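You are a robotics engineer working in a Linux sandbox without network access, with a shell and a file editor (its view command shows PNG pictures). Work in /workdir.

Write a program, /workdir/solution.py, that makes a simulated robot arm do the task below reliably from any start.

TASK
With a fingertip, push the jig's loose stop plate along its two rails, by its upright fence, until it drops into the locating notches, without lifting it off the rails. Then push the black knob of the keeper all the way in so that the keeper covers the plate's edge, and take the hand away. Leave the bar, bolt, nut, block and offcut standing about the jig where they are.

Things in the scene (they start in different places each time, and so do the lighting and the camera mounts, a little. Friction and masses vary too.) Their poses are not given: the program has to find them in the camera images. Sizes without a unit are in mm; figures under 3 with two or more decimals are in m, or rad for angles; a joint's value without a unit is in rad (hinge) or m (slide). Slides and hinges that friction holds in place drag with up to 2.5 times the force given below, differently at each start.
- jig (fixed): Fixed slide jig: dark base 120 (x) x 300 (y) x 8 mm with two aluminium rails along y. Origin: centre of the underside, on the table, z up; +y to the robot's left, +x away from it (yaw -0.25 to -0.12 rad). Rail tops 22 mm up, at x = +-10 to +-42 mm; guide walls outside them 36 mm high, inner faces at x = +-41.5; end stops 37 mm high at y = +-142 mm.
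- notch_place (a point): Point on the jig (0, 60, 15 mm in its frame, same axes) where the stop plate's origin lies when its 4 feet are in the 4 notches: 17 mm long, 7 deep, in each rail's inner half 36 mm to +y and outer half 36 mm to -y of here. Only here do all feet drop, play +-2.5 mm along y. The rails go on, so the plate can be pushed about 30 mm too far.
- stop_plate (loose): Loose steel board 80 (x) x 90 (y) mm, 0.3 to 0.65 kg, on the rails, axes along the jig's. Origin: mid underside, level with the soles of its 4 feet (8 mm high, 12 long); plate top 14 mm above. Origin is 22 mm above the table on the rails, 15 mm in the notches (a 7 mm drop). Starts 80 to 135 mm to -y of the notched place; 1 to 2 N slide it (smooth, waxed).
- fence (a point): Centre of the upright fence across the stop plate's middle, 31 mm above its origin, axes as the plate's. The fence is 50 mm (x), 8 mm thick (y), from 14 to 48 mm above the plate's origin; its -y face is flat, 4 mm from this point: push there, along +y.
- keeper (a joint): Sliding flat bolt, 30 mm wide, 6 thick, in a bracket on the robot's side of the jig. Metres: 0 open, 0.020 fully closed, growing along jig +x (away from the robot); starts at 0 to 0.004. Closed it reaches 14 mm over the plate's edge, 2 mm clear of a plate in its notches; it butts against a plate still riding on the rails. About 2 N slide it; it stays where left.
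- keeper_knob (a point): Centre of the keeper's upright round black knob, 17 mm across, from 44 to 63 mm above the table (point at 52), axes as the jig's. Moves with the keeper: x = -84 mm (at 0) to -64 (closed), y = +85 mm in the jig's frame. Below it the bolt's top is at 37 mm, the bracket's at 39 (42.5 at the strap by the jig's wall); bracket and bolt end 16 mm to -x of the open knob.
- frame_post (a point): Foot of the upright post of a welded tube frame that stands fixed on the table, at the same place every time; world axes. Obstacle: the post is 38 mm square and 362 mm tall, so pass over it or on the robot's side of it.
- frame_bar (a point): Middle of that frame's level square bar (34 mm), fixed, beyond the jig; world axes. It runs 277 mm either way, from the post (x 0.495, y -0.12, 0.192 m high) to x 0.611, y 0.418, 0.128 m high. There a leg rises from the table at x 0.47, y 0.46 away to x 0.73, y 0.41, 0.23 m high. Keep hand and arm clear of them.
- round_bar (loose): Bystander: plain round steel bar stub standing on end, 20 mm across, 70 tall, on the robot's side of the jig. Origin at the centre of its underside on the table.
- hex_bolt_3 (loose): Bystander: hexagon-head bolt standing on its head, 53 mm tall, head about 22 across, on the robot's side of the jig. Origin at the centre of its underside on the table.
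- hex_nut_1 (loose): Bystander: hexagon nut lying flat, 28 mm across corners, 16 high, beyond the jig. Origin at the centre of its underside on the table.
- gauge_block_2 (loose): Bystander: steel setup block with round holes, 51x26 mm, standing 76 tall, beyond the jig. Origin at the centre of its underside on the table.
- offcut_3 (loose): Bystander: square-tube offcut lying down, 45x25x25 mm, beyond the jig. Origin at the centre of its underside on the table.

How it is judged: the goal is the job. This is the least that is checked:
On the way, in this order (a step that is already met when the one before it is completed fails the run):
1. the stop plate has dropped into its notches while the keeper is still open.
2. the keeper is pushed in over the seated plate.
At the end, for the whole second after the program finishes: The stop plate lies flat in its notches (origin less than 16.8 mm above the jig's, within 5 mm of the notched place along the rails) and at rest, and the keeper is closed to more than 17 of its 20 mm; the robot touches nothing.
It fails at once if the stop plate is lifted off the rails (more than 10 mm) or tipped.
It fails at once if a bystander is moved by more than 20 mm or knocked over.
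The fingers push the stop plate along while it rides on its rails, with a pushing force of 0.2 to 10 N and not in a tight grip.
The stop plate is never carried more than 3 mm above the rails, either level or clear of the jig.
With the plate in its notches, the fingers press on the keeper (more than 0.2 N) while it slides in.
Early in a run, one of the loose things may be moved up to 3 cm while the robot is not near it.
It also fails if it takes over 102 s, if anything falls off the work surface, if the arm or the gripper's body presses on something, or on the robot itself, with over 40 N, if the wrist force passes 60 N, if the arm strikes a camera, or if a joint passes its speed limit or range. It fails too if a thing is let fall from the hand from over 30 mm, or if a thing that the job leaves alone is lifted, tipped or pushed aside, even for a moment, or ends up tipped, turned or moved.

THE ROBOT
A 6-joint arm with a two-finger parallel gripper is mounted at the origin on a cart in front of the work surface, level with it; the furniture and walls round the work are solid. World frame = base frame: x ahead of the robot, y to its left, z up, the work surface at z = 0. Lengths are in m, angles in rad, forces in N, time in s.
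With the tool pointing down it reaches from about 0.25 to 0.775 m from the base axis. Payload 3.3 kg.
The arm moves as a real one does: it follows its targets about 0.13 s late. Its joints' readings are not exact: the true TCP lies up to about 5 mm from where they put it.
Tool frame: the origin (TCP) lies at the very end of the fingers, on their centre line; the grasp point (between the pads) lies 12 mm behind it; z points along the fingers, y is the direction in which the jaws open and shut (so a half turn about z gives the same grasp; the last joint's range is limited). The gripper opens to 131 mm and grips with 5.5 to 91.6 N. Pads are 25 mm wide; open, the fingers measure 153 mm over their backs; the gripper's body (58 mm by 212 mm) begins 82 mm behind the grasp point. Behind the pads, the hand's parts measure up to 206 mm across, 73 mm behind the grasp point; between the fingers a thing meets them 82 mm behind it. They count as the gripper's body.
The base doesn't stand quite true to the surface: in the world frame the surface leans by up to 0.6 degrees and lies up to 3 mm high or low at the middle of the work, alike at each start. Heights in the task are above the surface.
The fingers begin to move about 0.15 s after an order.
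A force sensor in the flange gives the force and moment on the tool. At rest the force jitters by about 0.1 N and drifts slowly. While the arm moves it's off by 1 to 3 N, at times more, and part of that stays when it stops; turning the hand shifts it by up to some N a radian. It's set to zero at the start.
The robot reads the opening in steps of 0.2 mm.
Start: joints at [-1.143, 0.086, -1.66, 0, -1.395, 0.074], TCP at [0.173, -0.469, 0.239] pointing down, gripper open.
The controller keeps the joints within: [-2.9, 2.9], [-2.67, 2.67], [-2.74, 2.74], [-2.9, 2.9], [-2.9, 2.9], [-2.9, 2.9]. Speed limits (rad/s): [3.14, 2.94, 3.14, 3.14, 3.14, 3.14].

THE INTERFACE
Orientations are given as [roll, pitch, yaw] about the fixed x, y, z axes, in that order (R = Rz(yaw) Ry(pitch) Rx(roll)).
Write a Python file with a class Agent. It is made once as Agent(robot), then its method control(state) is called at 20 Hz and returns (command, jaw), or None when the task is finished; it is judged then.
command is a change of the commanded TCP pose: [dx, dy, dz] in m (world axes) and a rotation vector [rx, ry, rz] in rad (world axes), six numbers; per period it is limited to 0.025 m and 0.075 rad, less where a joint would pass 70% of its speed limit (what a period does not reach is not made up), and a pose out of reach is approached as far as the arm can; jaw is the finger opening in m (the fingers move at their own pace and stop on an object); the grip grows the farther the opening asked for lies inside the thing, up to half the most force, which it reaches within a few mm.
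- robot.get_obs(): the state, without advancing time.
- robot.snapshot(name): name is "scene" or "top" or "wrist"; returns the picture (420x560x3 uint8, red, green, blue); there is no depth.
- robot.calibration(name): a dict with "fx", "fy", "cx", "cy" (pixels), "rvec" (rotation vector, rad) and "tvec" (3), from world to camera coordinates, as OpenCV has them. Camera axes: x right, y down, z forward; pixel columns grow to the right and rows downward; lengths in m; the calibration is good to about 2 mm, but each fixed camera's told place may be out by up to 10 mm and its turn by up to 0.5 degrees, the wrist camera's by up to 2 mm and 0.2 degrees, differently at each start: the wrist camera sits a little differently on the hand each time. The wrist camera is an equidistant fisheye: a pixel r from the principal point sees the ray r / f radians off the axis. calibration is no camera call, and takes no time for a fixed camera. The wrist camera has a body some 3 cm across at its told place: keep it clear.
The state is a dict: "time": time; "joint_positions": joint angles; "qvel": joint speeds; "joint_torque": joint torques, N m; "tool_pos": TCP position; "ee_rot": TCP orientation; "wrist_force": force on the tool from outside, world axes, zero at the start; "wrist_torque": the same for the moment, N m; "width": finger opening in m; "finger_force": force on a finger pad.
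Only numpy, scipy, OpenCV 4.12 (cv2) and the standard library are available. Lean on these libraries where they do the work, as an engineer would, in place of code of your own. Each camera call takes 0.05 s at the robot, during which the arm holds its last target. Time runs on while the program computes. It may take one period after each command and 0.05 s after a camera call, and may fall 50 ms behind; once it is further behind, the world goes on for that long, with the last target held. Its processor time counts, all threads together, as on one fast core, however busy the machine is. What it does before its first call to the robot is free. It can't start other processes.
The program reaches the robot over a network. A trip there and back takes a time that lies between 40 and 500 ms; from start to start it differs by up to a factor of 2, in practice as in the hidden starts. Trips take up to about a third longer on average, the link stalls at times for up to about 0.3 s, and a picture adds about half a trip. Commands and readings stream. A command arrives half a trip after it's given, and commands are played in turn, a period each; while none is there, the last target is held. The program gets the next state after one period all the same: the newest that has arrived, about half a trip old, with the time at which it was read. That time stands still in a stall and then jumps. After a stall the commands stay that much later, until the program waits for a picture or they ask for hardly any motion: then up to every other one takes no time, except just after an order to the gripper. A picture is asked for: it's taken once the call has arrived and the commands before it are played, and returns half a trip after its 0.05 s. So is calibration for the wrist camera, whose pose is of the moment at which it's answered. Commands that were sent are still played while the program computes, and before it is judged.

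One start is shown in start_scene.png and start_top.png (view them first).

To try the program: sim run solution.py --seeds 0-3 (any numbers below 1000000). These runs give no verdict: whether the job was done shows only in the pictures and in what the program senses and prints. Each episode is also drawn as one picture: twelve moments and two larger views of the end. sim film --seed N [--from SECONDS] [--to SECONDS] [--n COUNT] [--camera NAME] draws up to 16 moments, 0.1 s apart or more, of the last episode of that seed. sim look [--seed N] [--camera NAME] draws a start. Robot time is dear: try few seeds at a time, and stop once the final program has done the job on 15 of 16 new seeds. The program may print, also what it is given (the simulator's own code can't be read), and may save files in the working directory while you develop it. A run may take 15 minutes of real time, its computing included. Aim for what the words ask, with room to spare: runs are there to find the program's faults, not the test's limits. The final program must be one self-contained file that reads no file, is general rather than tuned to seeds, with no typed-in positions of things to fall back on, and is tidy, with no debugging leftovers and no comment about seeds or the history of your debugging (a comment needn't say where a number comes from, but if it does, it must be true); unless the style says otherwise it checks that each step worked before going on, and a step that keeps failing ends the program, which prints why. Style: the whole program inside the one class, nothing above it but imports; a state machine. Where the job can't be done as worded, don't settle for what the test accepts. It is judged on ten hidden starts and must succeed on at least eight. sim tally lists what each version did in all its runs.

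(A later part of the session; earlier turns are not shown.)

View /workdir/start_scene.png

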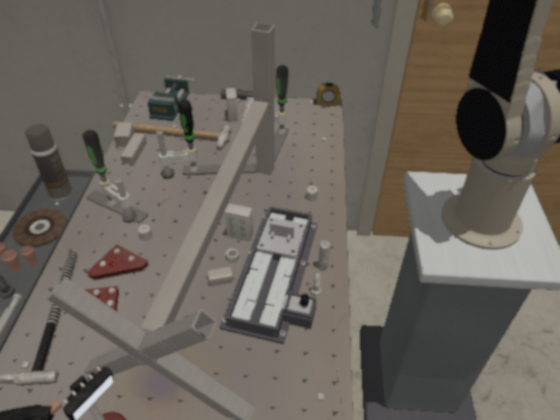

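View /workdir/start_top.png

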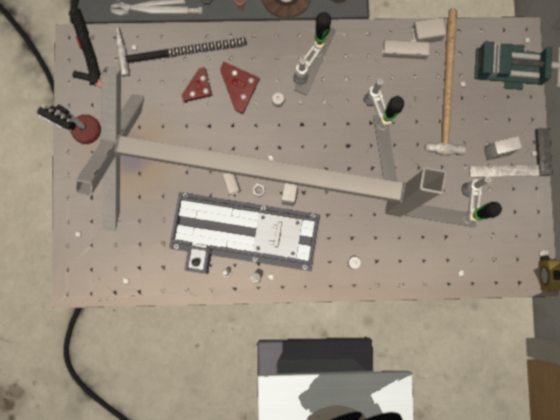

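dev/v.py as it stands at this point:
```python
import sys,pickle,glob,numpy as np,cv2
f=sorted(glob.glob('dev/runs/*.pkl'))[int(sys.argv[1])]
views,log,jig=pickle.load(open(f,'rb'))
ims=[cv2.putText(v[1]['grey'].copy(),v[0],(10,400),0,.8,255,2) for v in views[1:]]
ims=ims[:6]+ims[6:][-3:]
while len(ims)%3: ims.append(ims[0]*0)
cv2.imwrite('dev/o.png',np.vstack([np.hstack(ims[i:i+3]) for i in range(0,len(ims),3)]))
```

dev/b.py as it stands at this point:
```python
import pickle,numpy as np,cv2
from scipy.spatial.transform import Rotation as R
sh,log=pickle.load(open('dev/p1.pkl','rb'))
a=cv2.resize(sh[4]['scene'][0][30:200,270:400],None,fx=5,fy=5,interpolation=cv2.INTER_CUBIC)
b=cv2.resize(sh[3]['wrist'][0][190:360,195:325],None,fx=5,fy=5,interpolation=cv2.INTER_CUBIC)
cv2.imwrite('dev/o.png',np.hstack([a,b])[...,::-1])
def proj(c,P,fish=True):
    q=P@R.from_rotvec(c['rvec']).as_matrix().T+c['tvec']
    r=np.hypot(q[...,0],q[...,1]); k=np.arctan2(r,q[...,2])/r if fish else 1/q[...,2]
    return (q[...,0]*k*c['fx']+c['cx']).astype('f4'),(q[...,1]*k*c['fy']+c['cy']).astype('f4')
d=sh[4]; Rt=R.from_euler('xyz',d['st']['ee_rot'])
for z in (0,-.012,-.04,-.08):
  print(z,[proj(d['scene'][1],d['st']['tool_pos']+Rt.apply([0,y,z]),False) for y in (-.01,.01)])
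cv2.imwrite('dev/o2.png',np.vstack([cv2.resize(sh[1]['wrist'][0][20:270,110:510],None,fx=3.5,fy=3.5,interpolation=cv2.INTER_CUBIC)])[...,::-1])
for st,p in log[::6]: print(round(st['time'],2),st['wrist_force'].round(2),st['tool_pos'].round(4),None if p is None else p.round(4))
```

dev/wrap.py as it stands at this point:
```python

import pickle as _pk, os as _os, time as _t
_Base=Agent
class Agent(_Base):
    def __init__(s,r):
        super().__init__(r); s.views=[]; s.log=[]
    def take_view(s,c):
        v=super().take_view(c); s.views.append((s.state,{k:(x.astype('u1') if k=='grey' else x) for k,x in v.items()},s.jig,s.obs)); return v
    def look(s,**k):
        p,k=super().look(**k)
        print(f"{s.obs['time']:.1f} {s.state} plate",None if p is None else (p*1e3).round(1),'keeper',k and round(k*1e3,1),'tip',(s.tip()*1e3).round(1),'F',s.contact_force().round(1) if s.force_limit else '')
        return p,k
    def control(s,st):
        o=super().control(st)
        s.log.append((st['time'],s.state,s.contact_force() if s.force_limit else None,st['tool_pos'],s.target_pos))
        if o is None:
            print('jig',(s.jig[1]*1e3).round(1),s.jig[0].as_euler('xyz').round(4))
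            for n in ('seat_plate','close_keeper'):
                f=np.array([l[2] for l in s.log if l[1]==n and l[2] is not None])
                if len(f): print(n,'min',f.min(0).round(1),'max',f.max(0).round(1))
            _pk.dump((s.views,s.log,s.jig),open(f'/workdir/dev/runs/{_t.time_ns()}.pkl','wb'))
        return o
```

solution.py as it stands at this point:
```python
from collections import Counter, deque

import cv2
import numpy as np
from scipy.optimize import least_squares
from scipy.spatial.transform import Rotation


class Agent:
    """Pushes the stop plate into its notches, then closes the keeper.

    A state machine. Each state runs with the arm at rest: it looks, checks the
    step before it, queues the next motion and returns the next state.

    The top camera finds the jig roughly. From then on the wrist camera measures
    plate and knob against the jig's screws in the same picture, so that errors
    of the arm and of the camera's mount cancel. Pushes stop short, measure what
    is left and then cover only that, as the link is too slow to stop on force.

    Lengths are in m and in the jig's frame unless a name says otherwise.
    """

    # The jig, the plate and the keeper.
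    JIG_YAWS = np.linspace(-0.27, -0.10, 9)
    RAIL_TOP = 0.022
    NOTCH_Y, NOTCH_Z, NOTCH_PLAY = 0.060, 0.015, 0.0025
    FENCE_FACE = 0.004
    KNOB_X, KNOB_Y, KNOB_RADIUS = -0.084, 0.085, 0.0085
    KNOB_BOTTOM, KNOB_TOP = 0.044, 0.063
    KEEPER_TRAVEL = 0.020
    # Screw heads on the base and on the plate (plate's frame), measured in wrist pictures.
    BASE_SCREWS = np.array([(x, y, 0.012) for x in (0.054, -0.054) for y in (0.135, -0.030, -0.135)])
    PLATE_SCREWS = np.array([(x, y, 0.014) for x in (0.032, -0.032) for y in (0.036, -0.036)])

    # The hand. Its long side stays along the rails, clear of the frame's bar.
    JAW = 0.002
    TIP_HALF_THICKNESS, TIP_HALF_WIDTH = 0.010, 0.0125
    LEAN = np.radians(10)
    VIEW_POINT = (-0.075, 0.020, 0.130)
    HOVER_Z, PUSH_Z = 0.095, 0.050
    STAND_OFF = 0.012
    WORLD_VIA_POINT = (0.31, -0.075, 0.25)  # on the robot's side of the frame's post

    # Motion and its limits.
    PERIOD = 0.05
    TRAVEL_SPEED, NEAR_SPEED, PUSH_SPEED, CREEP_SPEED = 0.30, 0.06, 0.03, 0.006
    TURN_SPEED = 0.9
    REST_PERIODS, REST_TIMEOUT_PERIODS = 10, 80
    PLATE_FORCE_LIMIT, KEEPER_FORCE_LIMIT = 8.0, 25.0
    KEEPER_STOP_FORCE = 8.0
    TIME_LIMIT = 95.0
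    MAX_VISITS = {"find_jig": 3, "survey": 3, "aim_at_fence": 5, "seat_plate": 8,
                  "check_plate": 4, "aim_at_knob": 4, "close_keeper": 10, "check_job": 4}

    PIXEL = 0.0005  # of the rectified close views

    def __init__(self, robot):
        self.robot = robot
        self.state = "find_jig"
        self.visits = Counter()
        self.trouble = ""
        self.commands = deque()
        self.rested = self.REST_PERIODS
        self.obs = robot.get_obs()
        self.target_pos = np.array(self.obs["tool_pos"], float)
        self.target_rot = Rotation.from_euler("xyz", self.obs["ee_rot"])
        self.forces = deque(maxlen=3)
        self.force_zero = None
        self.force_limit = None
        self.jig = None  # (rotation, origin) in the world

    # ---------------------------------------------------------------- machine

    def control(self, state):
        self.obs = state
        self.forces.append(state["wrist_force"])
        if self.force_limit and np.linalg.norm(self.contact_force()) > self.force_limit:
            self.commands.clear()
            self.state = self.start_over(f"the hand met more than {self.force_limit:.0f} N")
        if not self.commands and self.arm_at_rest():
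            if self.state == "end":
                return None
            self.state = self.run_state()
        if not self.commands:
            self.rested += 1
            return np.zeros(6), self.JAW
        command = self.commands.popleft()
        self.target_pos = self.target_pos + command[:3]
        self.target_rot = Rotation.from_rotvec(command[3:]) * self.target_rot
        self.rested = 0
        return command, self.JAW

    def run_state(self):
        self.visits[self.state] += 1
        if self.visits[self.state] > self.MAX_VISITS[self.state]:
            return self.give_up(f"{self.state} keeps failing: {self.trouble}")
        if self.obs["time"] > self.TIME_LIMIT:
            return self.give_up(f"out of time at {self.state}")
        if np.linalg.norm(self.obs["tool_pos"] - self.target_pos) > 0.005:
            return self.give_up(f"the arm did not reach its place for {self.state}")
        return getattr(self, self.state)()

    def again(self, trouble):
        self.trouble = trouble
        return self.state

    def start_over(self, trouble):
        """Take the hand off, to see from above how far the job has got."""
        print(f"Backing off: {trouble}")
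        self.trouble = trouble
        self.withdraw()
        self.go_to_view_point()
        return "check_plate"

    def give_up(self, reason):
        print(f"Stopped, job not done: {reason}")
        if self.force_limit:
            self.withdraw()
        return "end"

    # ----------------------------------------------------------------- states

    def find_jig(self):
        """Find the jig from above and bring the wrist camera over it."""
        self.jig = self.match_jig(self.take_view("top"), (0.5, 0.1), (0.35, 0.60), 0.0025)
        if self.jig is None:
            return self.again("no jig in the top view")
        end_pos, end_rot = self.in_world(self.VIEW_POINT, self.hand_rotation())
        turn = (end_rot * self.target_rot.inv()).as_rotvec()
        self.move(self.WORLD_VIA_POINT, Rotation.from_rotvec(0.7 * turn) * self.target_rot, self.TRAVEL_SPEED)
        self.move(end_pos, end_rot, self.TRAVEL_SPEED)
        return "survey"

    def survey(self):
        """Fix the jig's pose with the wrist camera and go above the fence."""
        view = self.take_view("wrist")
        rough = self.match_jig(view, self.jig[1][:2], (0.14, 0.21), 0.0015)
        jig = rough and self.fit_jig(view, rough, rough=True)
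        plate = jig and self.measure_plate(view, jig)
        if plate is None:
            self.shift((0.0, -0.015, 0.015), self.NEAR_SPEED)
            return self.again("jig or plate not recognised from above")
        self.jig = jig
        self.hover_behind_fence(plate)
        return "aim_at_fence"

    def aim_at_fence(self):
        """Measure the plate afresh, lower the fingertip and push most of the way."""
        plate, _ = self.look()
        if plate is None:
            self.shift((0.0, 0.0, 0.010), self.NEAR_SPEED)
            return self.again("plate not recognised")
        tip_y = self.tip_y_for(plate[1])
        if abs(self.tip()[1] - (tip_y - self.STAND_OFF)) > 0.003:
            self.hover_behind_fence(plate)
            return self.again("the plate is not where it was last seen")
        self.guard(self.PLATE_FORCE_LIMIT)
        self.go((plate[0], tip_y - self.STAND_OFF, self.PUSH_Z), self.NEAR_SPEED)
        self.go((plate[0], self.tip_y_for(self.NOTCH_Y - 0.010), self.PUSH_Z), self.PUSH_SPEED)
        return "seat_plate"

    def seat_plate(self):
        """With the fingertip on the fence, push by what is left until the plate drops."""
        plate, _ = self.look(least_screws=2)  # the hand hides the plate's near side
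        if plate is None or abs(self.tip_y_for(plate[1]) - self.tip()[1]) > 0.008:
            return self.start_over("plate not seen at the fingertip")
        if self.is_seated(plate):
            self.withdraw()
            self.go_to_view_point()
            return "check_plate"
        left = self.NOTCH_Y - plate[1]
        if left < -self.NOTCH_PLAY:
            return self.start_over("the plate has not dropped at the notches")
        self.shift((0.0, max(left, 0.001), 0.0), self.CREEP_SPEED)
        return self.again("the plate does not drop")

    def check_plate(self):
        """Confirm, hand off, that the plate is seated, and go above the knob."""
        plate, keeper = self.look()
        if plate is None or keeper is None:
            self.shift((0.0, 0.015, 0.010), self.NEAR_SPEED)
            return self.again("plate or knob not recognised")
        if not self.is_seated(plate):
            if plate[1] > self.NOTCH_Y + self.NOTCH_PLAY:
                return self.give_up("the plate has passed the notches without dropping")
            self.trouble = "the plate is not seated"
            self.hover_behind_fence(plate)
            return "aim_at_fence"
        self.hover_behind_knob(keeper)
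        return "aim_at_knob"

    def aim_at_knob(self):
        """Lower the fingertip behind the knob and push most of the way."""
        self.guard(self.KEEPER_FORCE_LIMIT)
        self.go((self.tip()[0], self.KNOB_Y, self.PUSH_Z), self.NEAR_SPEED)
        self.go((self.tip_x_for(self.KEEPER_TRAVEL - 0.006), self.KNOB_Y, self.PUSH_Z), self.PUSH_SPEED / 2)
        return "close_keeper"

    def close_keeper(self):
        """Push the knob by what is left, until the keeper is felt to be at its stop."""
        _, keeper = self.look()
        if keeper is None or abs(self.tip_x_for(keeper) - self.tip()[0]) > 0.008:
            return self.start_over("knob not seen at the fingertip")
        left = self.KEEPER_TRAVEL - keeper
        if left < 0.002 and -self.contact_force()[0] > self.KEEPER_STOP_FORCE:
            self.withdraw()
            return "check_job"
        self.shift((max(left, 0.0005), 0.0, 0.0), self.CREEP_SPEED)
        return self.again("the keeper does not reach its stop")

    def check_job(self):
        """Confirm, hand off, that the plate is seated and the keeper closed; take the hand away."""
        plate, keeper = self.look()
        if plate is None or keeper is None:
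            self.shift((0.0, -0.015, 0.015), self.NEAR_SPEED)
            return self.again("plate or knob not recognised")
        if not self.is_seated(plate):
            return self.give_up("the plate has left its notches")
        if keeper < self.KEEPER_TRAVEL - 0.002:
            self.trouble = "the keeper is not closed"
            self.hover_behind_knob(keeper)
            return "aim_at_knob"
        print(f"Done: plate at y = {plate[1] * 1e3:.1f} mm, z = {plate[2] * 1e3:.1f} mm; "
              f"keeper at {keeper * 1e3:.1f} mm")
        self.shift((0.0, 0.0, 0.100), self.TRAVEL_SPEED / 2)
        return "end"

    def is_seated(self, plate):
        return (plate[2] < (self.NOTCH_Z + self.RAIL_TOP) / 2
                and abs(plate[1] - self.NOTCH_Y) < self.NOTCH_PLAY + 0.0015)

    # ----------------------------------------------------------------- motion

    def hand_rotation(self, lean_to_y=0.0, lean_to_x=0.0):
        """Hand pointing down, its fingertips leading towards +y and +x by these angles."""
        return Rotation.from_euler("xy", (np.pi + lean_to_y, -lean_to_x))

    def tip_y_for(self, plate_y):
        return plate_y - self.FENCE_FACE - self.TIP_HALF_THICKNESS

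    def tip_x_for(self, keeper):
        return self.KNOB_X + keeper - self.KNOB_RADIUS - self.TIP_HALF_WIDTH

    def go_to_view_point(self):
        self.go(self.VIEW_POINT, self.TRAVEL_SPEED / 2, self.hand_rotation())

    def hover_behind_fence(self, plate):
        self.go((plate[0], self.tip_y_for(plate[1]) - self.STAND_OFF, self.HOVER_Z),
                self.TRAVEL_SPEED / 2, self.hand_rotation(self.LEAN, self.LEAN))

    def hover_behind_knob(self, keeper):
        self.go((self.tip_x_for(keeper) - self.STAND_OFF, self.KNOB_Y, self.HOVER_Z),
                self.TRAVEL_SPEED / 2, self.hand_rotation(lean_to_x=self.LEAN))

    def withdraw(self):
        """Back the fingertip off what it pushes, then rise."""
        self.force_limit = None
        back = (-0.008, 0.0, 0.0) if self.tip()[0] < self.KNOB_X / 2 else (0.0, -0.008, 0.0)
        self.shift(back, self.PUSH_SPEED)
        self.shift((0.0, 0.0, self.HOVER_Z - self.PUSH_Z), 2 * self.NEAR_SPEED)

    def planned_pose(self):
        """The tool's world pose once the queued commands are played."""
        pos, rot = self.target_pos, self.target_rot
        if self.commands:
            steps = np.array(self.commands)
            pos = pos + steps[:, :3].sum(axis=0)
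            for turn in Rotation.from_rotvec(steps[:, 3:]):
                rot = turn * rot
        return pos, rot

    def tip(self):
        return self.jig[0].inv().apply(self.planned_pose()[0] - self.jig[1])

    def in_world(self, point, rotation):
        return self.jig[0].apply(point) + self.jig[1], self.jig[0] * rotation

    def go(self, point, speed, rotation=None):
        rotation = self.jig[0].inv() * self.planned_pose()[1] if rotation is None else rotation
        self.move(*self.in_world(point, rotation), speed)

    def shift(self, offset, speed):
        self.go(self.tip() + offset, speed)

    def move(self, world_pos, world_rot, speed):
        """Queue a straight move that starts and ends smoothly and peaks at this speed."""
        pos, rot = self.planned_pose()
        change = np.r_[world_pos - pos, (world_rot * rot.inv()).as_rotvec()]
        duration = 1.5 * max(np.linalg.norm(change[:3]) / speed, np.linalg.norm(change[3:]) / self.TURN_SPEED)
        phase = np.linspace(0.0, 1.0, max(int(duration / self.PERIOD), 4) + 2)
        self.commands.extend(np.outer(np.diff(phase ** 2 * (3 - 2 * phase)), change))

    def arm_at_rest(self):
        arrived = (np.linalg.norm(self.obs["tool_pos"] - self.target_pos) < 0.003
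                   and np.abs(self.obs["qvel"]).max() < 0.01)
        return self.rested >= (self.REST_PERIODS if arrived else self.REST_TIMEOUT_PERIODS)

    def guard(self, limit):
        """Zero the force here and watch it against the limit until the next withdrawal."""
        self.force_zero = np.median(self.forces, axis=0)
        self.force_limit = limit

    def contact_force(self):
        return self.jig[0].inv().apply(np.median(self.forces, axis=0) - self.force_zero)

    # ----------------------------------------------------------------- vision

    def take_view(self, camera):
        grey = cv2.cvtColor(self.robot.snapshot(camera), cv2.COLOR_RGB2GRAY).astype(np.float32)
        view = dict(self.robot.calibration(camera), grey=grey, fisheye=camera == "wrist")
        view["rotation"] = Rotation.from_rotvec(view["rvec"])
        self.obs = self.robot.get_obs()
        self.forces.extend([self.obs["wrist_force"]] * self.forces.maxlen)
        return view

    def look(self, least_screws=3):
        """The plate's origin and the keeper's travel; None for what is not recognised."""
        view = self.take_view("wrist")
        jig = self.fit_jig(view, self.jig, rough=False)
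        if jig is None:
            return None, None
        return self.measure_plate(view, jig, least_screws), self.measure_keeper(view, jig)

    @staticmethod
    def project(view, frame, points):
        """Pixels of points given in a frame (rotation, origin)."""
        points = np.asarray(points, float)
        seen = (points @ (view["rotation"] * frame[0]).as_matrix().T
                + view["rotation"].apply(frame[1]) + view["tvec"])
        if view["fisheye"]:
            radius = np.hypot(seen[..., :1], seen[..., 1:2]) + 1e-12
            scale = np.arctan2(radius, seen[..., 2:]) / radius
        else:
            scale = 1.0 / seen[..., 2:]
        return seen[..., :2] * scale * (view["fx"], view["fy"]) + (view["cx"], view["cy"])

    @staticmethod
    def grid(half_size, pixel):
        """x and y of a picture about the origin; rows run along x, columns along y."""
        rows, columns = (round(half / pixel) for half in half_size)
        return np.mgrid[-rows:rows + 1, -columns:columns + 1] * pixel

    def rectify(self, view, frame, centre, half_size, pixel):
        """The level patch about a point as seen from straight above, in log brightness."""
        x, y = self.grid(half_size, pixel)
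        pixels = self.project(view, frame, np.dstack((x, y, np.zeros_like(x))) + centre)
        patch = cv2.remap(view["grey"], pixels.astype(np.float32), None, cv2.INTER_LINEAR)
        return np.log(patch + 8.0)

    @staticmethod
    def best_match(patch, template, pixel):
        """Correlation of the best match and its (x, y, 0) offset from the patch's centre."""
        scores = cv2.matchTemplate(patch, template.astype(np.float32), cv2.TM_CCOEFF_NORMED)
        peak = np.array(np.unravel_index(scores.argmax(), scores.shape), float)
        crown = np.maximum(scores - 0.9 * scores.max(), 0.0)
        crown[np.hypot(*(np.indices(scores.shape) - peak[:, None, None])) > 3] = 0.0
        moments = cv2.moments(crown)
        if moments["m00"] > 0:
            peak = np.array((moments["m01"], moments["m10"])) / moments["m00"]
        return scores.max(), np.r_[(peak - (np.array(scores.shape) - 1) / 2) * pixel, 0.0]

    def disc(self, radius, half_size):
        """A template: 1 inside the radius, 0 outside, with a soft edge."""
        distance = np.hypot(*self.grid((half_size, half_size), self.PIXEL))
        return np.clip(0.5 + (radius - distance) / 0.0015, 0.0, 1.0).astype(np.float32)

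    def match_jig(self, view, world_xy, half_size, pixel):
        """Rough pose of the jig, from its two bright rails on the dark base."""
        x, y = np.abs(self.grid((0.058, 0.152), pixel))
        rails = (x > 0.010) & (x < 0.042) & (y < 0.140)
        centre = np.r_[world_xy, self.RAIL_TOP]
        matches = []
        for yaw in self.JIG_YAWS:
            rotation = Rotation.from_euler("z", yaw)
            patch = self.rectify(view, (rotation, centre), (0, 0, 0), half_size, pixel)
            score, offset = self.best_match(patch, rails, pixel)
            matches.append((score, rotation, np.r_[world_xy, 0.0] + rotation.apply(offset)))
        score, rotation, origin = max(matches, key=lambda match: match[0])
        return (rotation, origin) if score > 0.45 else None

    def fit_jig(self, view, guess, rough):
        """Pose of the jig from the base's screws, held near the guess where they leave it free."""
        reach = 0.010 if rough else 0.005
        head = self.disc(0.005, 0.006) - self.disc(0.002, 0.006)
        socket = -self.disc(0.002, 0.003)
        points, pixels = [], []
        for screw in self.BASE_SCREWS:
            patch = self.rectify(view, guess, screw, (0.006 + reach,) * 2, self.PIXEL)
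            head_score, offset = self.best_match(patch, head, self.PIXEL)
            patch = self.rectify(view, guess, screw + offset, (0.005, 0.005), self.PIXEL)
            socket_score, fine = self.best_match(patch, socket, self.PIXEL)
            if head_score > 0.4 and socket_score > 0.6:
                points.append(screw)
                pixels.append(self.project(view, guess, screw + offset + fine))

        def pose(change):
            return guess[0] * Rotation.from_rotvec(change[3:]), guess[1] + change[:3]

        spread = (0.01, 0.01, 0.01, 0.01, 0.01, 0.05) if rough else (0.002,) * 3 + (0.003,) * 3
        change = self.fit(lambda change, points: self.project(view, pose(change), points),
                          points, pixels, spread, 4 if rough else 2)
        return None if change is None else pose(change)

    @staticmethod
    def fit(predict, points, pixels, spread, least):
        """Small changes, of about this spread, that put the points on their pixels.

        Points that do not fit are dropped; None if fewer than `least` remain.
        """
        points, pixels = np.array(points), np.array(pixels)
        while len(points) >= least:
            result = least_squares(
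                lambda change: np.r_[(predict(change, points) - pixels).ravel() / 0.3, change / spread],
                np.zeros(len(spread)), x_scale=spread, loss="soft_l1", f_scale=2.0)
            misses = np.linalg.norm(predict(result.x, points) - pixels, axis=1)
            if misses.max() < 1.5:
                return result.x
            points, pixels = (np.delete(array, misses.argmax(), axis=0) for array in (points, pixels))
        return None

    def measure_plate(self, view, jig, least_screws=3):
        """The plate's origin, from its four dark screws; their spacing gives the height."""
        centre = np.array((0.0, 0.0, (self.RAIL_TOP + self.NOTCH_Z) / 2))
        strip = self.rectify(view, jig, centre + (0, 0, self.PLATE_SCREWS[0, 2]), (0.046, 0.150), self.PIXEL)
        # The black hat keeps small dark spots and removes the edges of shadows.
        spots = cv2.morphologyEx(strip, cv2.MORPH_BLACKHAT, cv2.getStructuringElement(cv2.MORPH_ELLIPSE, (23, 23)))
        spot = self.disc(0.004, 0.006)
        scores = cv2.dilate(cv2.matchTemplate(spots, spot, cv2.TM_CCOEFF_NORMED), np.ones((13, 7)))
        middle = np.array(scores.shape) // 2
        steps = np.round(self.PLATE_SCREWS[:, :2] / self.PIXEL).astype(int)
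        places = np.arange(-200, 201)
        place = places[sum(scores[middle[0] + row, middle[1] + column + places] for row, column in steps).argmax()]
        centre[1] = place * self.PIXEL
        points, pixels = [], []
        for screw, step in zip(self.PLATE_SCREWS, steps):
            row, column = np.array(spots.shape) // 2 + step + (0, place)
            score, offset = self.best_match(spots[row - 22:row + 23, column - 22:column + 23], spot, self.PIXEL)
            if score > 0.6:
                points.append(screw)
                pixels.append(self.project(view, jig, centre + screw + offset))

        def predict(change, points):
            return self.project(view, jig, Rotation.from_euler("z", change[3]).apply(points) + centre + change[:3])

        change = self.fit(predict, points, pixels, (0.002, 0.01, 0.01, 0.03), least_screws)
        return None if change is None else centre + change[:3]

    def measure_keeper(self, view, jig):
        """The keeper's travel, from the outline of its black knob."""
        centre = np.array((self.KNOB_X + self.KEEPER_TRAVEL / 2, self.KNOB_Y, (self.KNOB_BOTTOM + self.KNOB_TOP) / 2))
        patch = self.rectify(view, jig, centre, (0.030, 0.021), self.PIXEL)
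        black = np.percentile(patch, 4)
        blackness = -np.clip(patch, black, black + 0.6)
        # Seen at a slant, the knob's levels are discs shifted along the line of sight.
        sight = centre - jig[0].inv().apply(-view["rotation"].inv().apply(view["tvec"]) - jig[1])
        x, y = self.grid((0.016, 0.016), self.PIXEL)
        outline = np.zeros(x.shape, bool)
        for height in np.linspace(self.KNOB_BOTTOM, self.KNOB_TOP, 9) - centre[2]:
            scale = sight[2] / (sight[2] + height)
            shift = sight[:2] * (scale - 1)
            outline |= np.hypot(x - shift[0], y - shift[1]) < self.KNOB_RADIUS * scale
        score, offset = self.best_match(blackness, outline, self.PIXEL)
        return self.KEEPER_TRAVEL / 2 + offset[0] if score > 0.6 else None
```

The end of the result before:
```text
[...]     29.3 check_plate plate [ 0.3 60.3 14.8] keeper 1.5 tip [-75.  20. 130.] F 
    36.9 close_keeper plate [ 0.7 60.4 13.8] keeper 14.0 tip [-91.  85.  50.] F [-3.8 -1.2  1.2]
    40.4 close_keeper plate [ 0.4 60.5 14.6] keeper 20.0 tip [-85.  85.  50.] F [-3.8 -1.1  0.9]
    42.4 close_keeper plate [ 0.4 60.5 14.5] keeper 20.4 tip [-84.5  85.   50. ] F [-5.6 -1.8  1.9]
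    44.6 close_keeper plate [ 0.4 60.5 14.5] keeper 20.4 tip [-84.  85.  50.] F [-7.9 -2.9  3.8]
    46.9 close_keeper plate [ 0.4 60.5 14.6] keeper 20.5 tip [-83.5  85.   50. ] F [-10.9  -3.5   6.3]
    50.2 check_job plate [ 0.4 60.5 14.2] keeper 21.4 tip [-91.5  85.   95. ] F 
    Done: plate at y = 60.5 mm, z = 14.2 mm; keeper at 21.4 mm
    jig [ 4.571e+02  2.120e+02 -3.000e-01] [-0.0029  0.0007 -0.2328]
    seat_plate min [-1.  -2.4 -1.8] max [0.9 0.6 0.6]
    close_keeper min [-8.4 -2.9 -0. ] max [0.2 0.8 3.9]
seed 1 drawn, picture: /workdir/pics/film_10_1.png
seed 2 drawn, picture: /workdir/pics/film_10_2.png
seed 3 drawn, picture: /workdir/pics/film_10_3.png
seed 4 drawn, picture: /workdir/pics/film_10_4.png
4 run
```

```bash
cd /workdir; cat > dev/k.py <<'E'
import sys,pickle,glob,numpy as np,cv2
sys.path.insert(0,'.')
from solution import *
a=Agent.__new__(Agent); rows=[]; prow=[]
for f in sorted(glob.glob('dev/runs/*.pkl'))[int(sys.argv[1]):]:
    views,log,jig=pickle.load(open(f,'rb')); r=[]
    sel=[views[1]]+[v for v in views if v[0]=='check_plate'][:2]+[v for v in views if v[0]=='close_keeper'][:2]+[views[-1]]
    for n,v,_,o in sel:
        v['grey']=v['grey'].astype('f4'); j=a.fit_jig(v,jig,False)
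        p=np.exp(a.rectify(v,j,(-.07,.085,.0535),(.04,.03),.00025))-8
        k=a.measure_keeper(v,j)
        r.append(cv2.putText((255*np.sqrt(np.clip(p/160,0,1))).astype('u1'),f'{n} {k and round(k*1e3,1)}',(2,15),0,.5,0,1))
    while len(r)<6:r.append(r[0]*0)
    rows.append(np.hstack(r))
    r=[]
    for n,v,_,o in [v for v in views if v[0]=='seat_plate'][:2]:
        v['grey']=v['grey'].astype('f4'); j=a.fit_jig(v,jig,False)
        r.append((np.exp(a.rectify(v,j,(0,.055,.033),(.06,.07),.0004))-8).astype('u1'))
    prow.append(np.vstack(r))
cv2.imwrite('dev/o.png',np.vstack(rows));cv2.imwrite('dev/o2.png',np.hstack(prow))
E
python3 dev/k.py -5
```

View /workdir/dev/o.png

View /workdir/dev/o2.png

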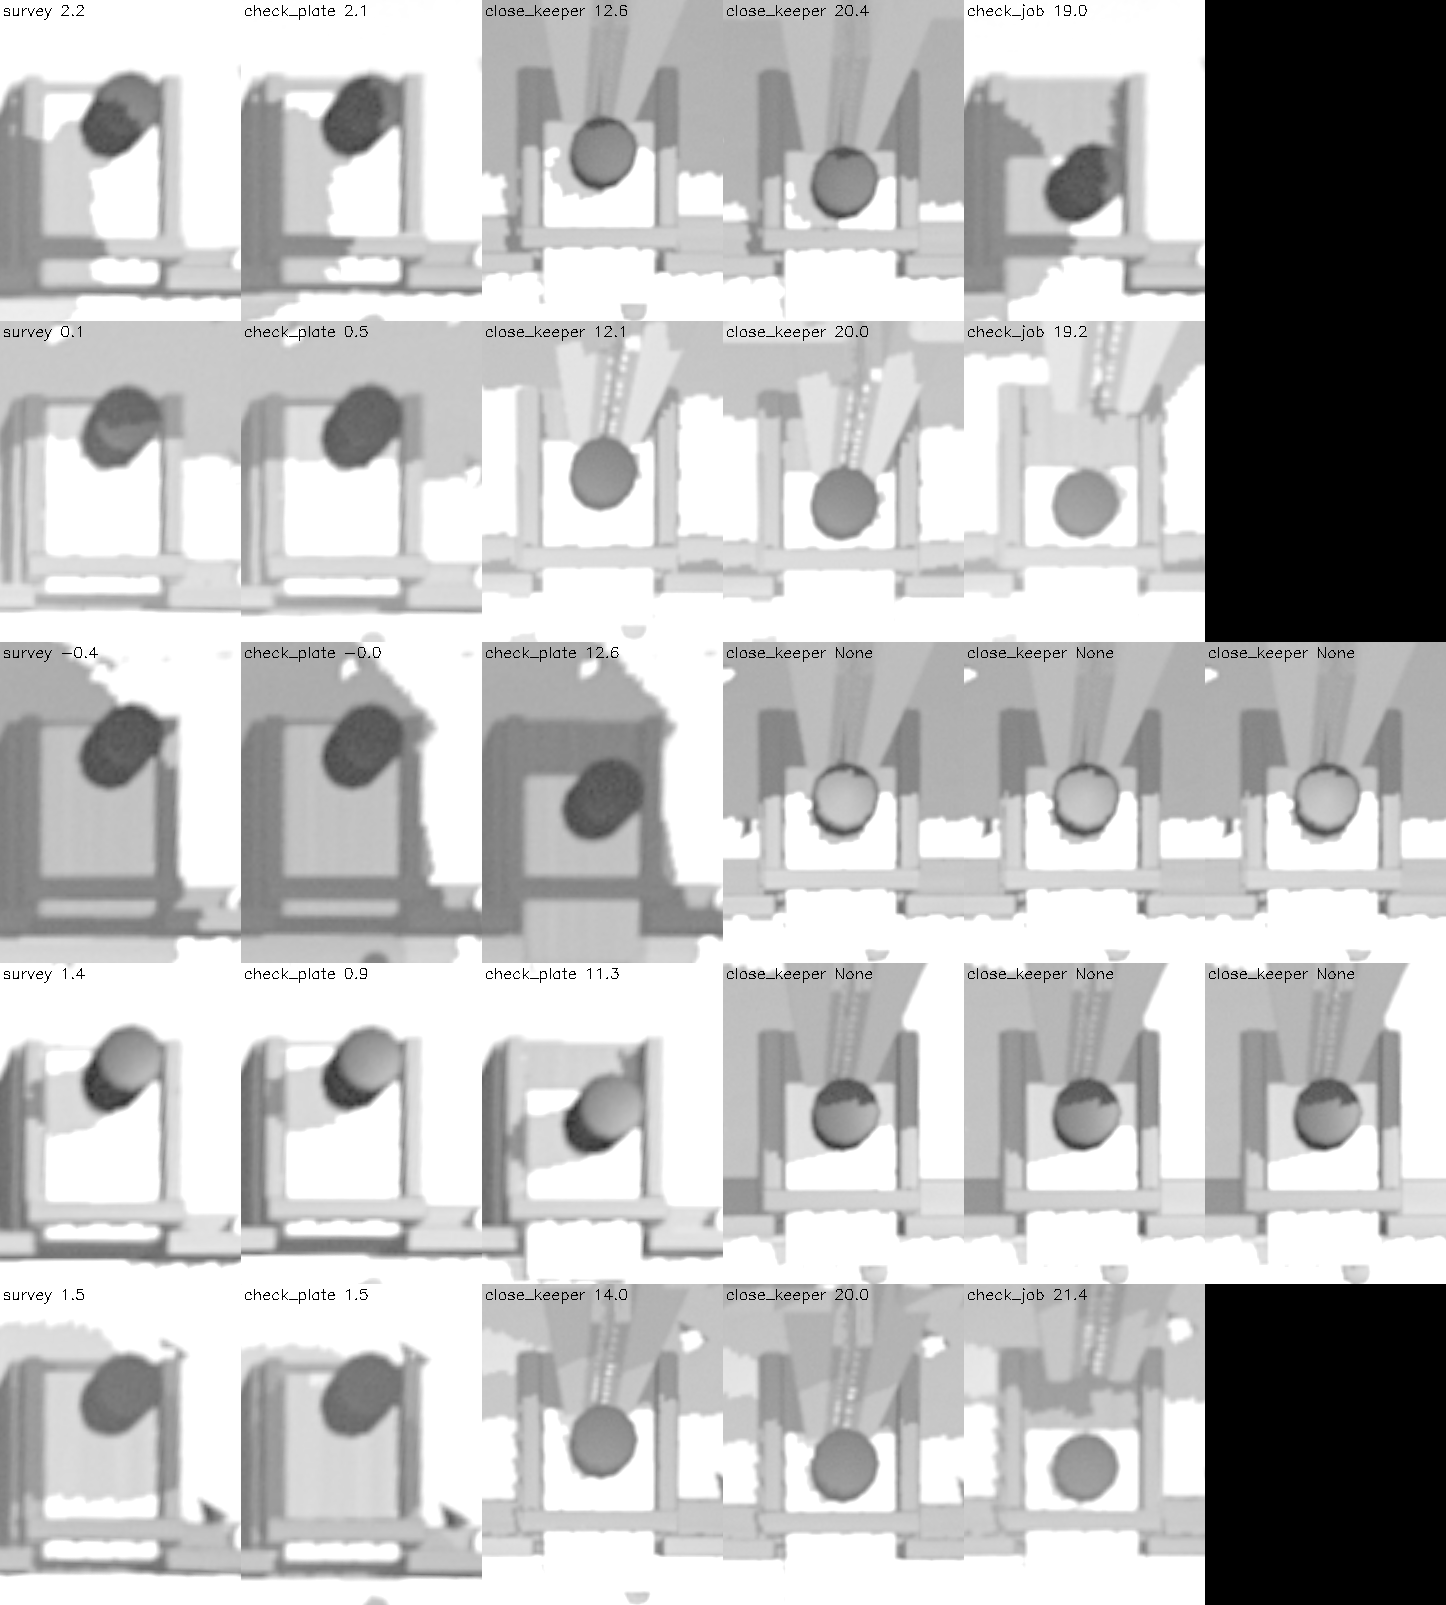

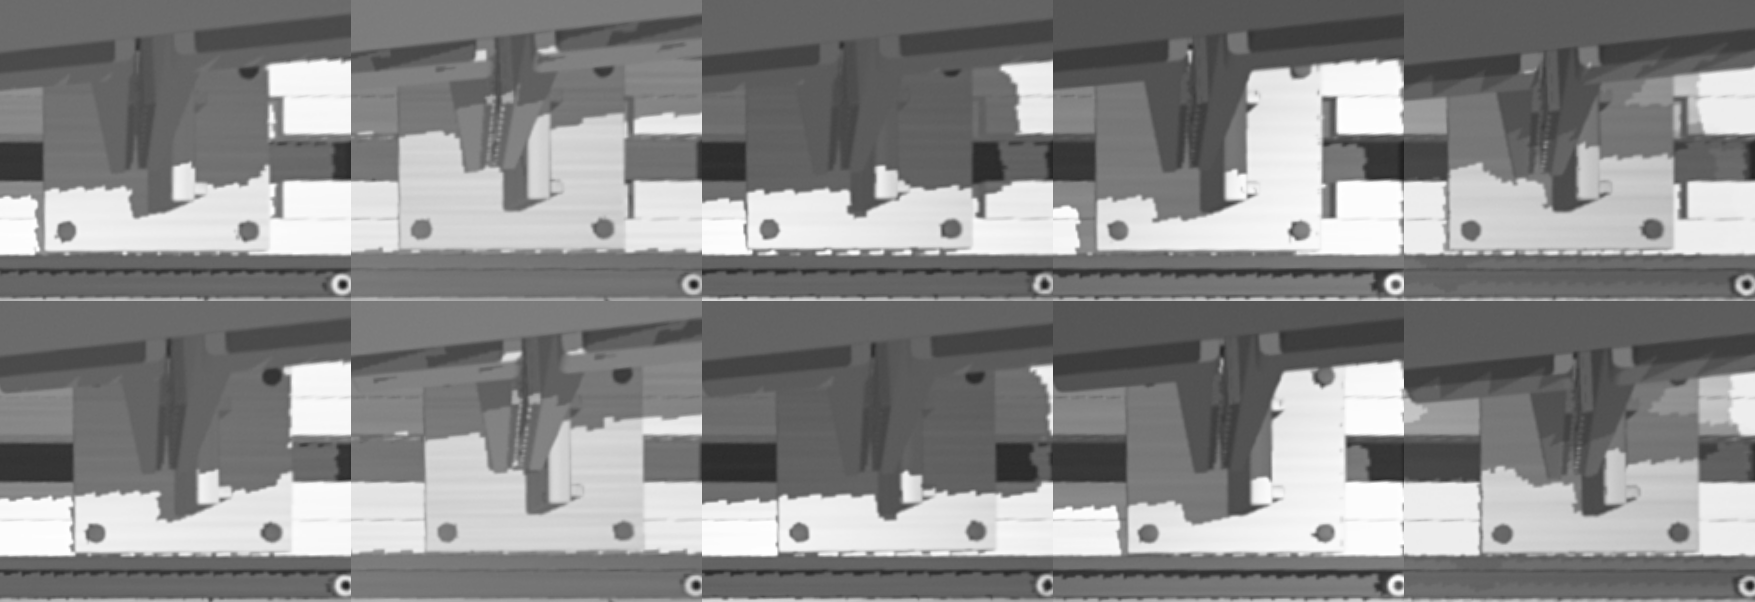

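```bash
cd /workdir; python3 - <<'E'
s=open('solution.py').read()
def rep(a,b):
    global s
    assert s.count(a)==1,a
    s=s.replace(a,b)
i=s.index('    def measure_keeper')
s=s[:i]+'''    def measure_keeper(self, view, jig):
        """The keeper's travel, from the dark outline of its knob, whose top may shine."""
        angles = np.linspace(0.0, 2 * np.pi, 48, endpoint=False)
        normals = np.c_[np.cos(angles), np.sin(angles), np.zeros_like(angles)]
        knob = np.array((self.KNOB_X, self.KNOB_Y, 0.0))
        # The outline is the bottom rim on the camera's side and the top rim on the other.
        camera = jig[0].inv().apply(-view["rotation"].inv().apply(view["tvec"]) - jig[1])
        facing = normals @ (camera - knob - (self.KEEPER_TRAVEL / 2, 0, 0)) > self.KNOB_RADIUS
        rim = knob + self.KNOB_RADIUS * normals
        rim[:, 2] = np.where(facing, self.KNOB_BOTTOM, self.KNOB_TOP)
        travel, side = np.mgrid[-0.004:self.KEEPER_TRAVEL + 0.004:0.0002, -0.001:0.0011:0.0005]
        rims = rim + np.dstack((travel, side, np.zeros_like(side)))[:, :, None]
        brightness = np.log(view["grey"] + 8.0)

        def sample(points):
            pixels = self.project(view, jig, points)
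            return map_coordinates(brightness, (pixels[..., 1], pixels[..., 0]), order=1)

        contrast = sample(rims + 0.0008 * normals) - sample(rims - 0.0008 * normals)
        scores = np.tanh(contrast / 0.4).mean(axis=-1)
        return travel.flat[scores.argmax()] if scores.max() > 0.4 else None
'''
rep('from scipy.optimize','from scipy.ndimage import map_coordinates\nfrom scipy.optimize')
rep('self.look(least_screws=2)  # the hand hides the plate\'s near side','self.look(self.FAR_PLATE_SCREWS)')
rep('def look(self, least_screws=3):','def look(self, plate_screws=PLATE_SCREWS):')
rep('view, jig, least_screws), self','view, jig, plate_screws), self')
rep('def measure_plate(self, view, jig, least_screws=3):','def measure_plate(self, view, jig, screws=PLATE_SCREWS):')
rep('from its four dark screws','from its dark screws')
rep('self.PLATE_SCREWS[0, 2]','screws[0, 2]')
rep('self.PLATE_SCREWS[:, :2]','screws[:, :2]')
rep('zip(self.PLATE_SCREWS, steps)','zip(screws, steps)')
rep('0.03), least_screws)','0.03), min(len(screws), 3))')
rep('''for y in (0.036, -0.036)])
''','''for y in (0.036, -0.036)])
    FAR_PLATE_SCREWS = PLATE_SCREWS[:2]  # the hand hides the others while it pushes
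''')
open('solution.py','w').write(s)
w=open('dev/wrap.py').read().replace('def look(s,**k):','def look(s,*k):').replace('super().look(**k)','super().look(*k)');open('dev/wrap.py','w').write(w)
E
cat > dev/r.py <<'E'
import sys,pickle,glob,numpy as np,cv2
src=open('solution.py').read().replace("        return travel.flat","        self.ks=(scores.max().round(2),scores[abs(travel-travel.flat[scores.argmax()])>.003].max().round(2))\n        return travel.flat").replace("        points, pixels = np.array(points), np.array(pixels)","        points, pixels = np.array(points), np.array(pixels); N.append(len(points))").replace("            if score > 0.6:\n","            D.append(round(float(score),2))\n            if score > 0.6:\n").replace("        return (rotation, origin) if","        D.append(round(float(score),2))\n        return (rotation, origin) if")
N=[];D=[]
exec(src)
a=Agent.__new__(Agent)
for f in sorted(glob.glob('dev/runs/*.pkl'))[int(sys.argv[1]):]:
    views,log,jig=pickle.load(open(f,'rb')); print(f)
    for n,v,j0,o in views[:11]:
        v['grey']=v['grey'].astype('f4'); N.clear();D.clear()
        if n=='find_jig': a.match_jig(v,(0.5, 0.1), (0.35, 0.60), 0.0025); print(n,D); continue
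        if n=='survey': a.match_jig(v,j0[1][:2], (0.14,.21), 0.0015)
        j=a.fit_jig(v,jig,False); p=a.measure_plate(v,j,a.FAR_PLATE_SCREWS if n=='seat_plate' else a.PLATE_SCREWS); k=a.measure_keeper(v,j)
        print(f'{n:13s}',N,D,None if p is None else (p*1e3).round(1),k and round(k*1e3,1),*a.ks,((j[1]-jig[1])*1e3).round(1))
E
python3 dev/r.py 0
```

```text
dev/runs/1799224251140370241.pkl
find_jig [0.8]
survey        [6, 4] [0.67, 0.97, 0.99, 0.98, 0.98] [  0.2 -24.8  21.8] 3.2 0.75 0.49 [0. 0. 0.]
aim_at_fence  [3, 4] [0.99, 0.97, 0.98, 0.96] [  0.4 -25.   21.6] None 0.13 0.03 [ 0.1 -0.1  0.7]
seat_plate    [3, 2] [0.97, 0.98] [ 0.5 47.1 21.3] None 0.01 0.01 [ 0.3 -0.5  0.4]
seat_plate    [3, 2] [0.98, 0.98] [ 0.2 59.2 14.4] None 0.01 0.01 [ 0.3 -0.5  0.3]
check_plate   [6, 4] [0.98, 0.98, 0.98, 0.91] [-0.1 59.3 14.5] 3.0 0.77 0.47 [ 0.1 -0.1  0.5]
close_keeper  [3, 4] [0.98, 0.99, 0.87, 0.97] [ 0.6 59.3 13.7] 13.0 0.91 0.17 [ 0.2 -0.9  0.5]
close_keeper  [3, 3] [0.98, 0.99, 0.42, 0.98] [ 0.3 59.2 13.7] 20.2 0.89 0.16 [ 0.2 -0.8  0.5]
close_keeper  [3, 3] [0.98, 0.98, 0.45, 0.98] [ 0.3 59.2 13.8] 20.4 0.9 0.15 [ 0.2 -0.9  0.5]
close_keeper  [3, 3] [0.98, 0.99, 0.48, 0.98] [ 0.3 59.2 13.7] 20.4 0.9 0.14 [ 0.2 -0.9  0.5]
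check_job     [6, 3] [0.98, 0.98, 0.41, 0.91] [-0.1 59.3 14.8] 20.2 0.7 0.5 [ 0.3 -0.1  0.7]
dev/runs/1799224357999073836.pkl
find_jig [0.81]
survey        [6, 4] [0.77, 0.98, 0.98, 0.98, 0.98] [ -0.4 -51.8  21.1] 1.2 0.76 0.45 [-0.  0.  0.]
aim_at_fence  [3, 4] [0.98, 0.99, 0.98, 0.98] [ -0.3 -51.8  21.3] None 0.1 0.07 [-0.1  0.1  0.6]
seat_plate    [3, 2] [0.98, 0.99] [-0.4 48.6 21.2] None 0.01 0.0 [ 0.4 -0.3  0.9]
seat_plate    [3, 2] [0.98, 0.99] [-0.3 59.6 14.2] None 0.01 0.0 [ 0.4 -0.4  0.8]
check_plate   [6, 4] [0.98, 0.98, 0.98, 0.98] [-0.5 59.6 14.8] 1.2 0.74 0.49 [0.4 0.  0.3]
close_keeper  [3, 4] [0.98, 0.98, 0.77, 0.99] [ 0.  59.5 13.8] 12.8 0.92 0.22 [ 0.5 -0.8  0.5]
close_keeper  [3, 3] [0.98, 0.98, 0.33, 0.99] [-0.3 59.5 14.3] 20.2 0.89 0.18 [ 0.5 -0.8  0.5]
close_keeper  [3, 3] [0.98, 0.98, 0.34, 0.99] [-0.3 59.5 14.2] 20.2 0.9 0.18 [ 0.5 -0.8  0.5]
check_job     [3, 3] [0.99, 0.98, 0.36, 0.98] [-0.4 59.5 14.5] 20.0 0.85 0.18 [ 0.5 -0.5  0.8]
dev/runs/1799224373771374562.pkl
find_jig [0.8]
survey        [6, 4] [0.67, 0.98, 0.99, 0.98, 0.98] [ -0.6 -51.1  21.8] 0.4 0.7 0.45 [0. 0. 0.]
aim_at_fence  [3, 4] [0.97, 0.98, 0.98, 0.97] [ -0.3 -51.3  21.8] None 0.08 0.07 [-0.1 -0.1  1.2]
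seat_plate    [3, 2] [0.97, 0.98] [-0.3 47.6 20.7] None 0.01 0.01 [ 0.2 -0.4  0.9]
seat_plate    [3, 2] [0.98, 0.98] [-0.2 59.9 15. ] None 0.01 0.01 [ 0.1 -0.5  0.8]
check_plate   [6, 4] [0.98, 0.98, 0.95, 0.97] [-0.4 60.  14.8] 0.2 0.65 0.4 [ 0.1 -0.2  0.6]
close_keeper  [3, 4] [0.98, 0.98, 0.7, 0.98] [-0.1 60.1 14.2] 14.6 0.94 0.21 [ 0.1 -1.1  0.8]
check_plate   [6, 4] [0.98, 0.98, 0.77, 0.97] [-0.1 60.2 13.6] 13.8 0.63 0.31 [ 0.1 -0.4  0.6]
close_keeper  [3, 4] [0.98, 0.98, 0.7, 0.98] [-0.1 60.1 14.4] 14.6 0.94 0.21 [ 0.1 -1.1  0.7]
check_plate   [6, 4] [0.98, 0.98, 0.77, 0.97] [-0.2 60.2 13.6] 13.8 0.63 0.36 [ 0.2 -0.4  0.6]
close_keeper  [3, 4] [0.98, 0.98, 0.7, 0.98] [-0.1 60.1 14.3] 14.6 0.94 0.19 [ 0.  -1.1  0.8]
dev/runs/1799224374037635434.pkl
find_jig [0.78]
survey        [5, 4] [0.63, 0.97, 0.98, 0.98, 0.98] [  0.1 -34.8  22.2] 1.0 0.77 0.46 [-0.  0. -0.]
aim_at_fence  [3, 4] [0.98, 0.98, 0.96, 0.89] [  0.3 -35.6  22.4] None 0.14 0.09 [0.8 0.4 0.4]
seat_plate    [3, 2] [0.96, 0.98] [ 0.2 46.7 20.5] None 0.01 0.01 [0.6 0.  0.5]
seat_plate    [3, 2] [0.95, 0.98] [ 0.5 59.2 14.6] None 0.01 0.01 [ 0.5 -0.   0.5]
check_plate   [6, 4] [0.96, 0.98, 0.96, 0.97] [ 0.3 59.2 14.3] 0.8 0.75 0.46 [ 0.1 -0.1  0.5]
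close_keeper  [3, 4] [0.98, 0.98, 0.9, 0.97] [ 0.7 59.2 13.7] 12.6 0.9 0.19 [ 0.3 -0.8  0.9]
check_plate   [6, 4] [0.96, 0.98, 0.91, 0.97] [ 0.2 59.2 14.3] 12.2 0.7 0.49 [ 0.4 -0.4  0.8]
close_keeper  [3, 4] [0.98, 0.98, 0.91, 0.97] [ 0.7 59.2 13.7] 12.6 0.9 0.18 [ 0.4 -0.9  0.9]
check_plate   [6, 4] [0.96, 0.98, 0.91, 0.97] [ 0.3 59.2 14.3] 12.2 0.69 0.47 [ 0.4 -0.4  0.8]
close_keeper  [3, 4] [0.98, 0.98, 0.91, 0.97] [ 0.7 59.2 13.6] 12.6 0.9 0.19 [ 0.3 -0.8  0.9]
dev/runs/1799224375426071955.pkl
find_jig [0.8]
survey        [6, 4] [0.75, 0.98, 0.99, 0.99, 0.98] [  0.2 -54.3  21.5] 1.8 0.72 0.32 [-0.  0. -0.]
aim_at_fence  [3, 4] [0.98, 0.98, 0.98, 0.93] [  0.3 -54.5  22.1] None 0.13 0.05 [0.2 0.4 0.7]
seat_plate    [3, 2] [0.98, 0.99] [-0.1 47.2 20.7] None 0.01 0.01 [0.8 0.1 0.9]
seat_plate    [3, 2] [0.99, 0.98] [ 0.4 60.4 14.6] None 0.01 0.01 [ 0.7 -0.1  0.8]
check_plate   [6, 4] [0.98, 0.97, 0.98, 0.98] [ 0.3 60.3 14.8] 2.0 0.7 0.35 [0.1 0.2 0.4]
close_keeper  [3, 4] [0.99, 0.99, 0.73, 0.98] [ 0.7 60.4 13.8] 14.0 0.89 0.27 [ 0.8 -0.6  0.9]
close_keeper  [3, 3] [0.98, 0.99, 0.34, 0.99] [ 0.4 60.5 14.6] 20.0 0.9 0.21 [ 0.8 -0.7  0.7]
close_keeper  [3, 3] [0.98, 0.99, 0.4, 0.99] [ 0.4 60.5 14.5] 20.4 0.91 0.2 [ 0.8 -0.7  0.7]
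close_keeper  [3, 3] [0.98, 0.99, 0.39, 0.98] [ 0.4 60.5 14.5] 20.4 0.91 0.19 [ 0.8 -0.7  0.7]
close_keeper  [3, 3] [0.98, 0.99, 0.44, 0.99] [ 0.4 60.5 14.6] 20.4 0.91 0.19 [ 0.8 -0.7  0.7]
```

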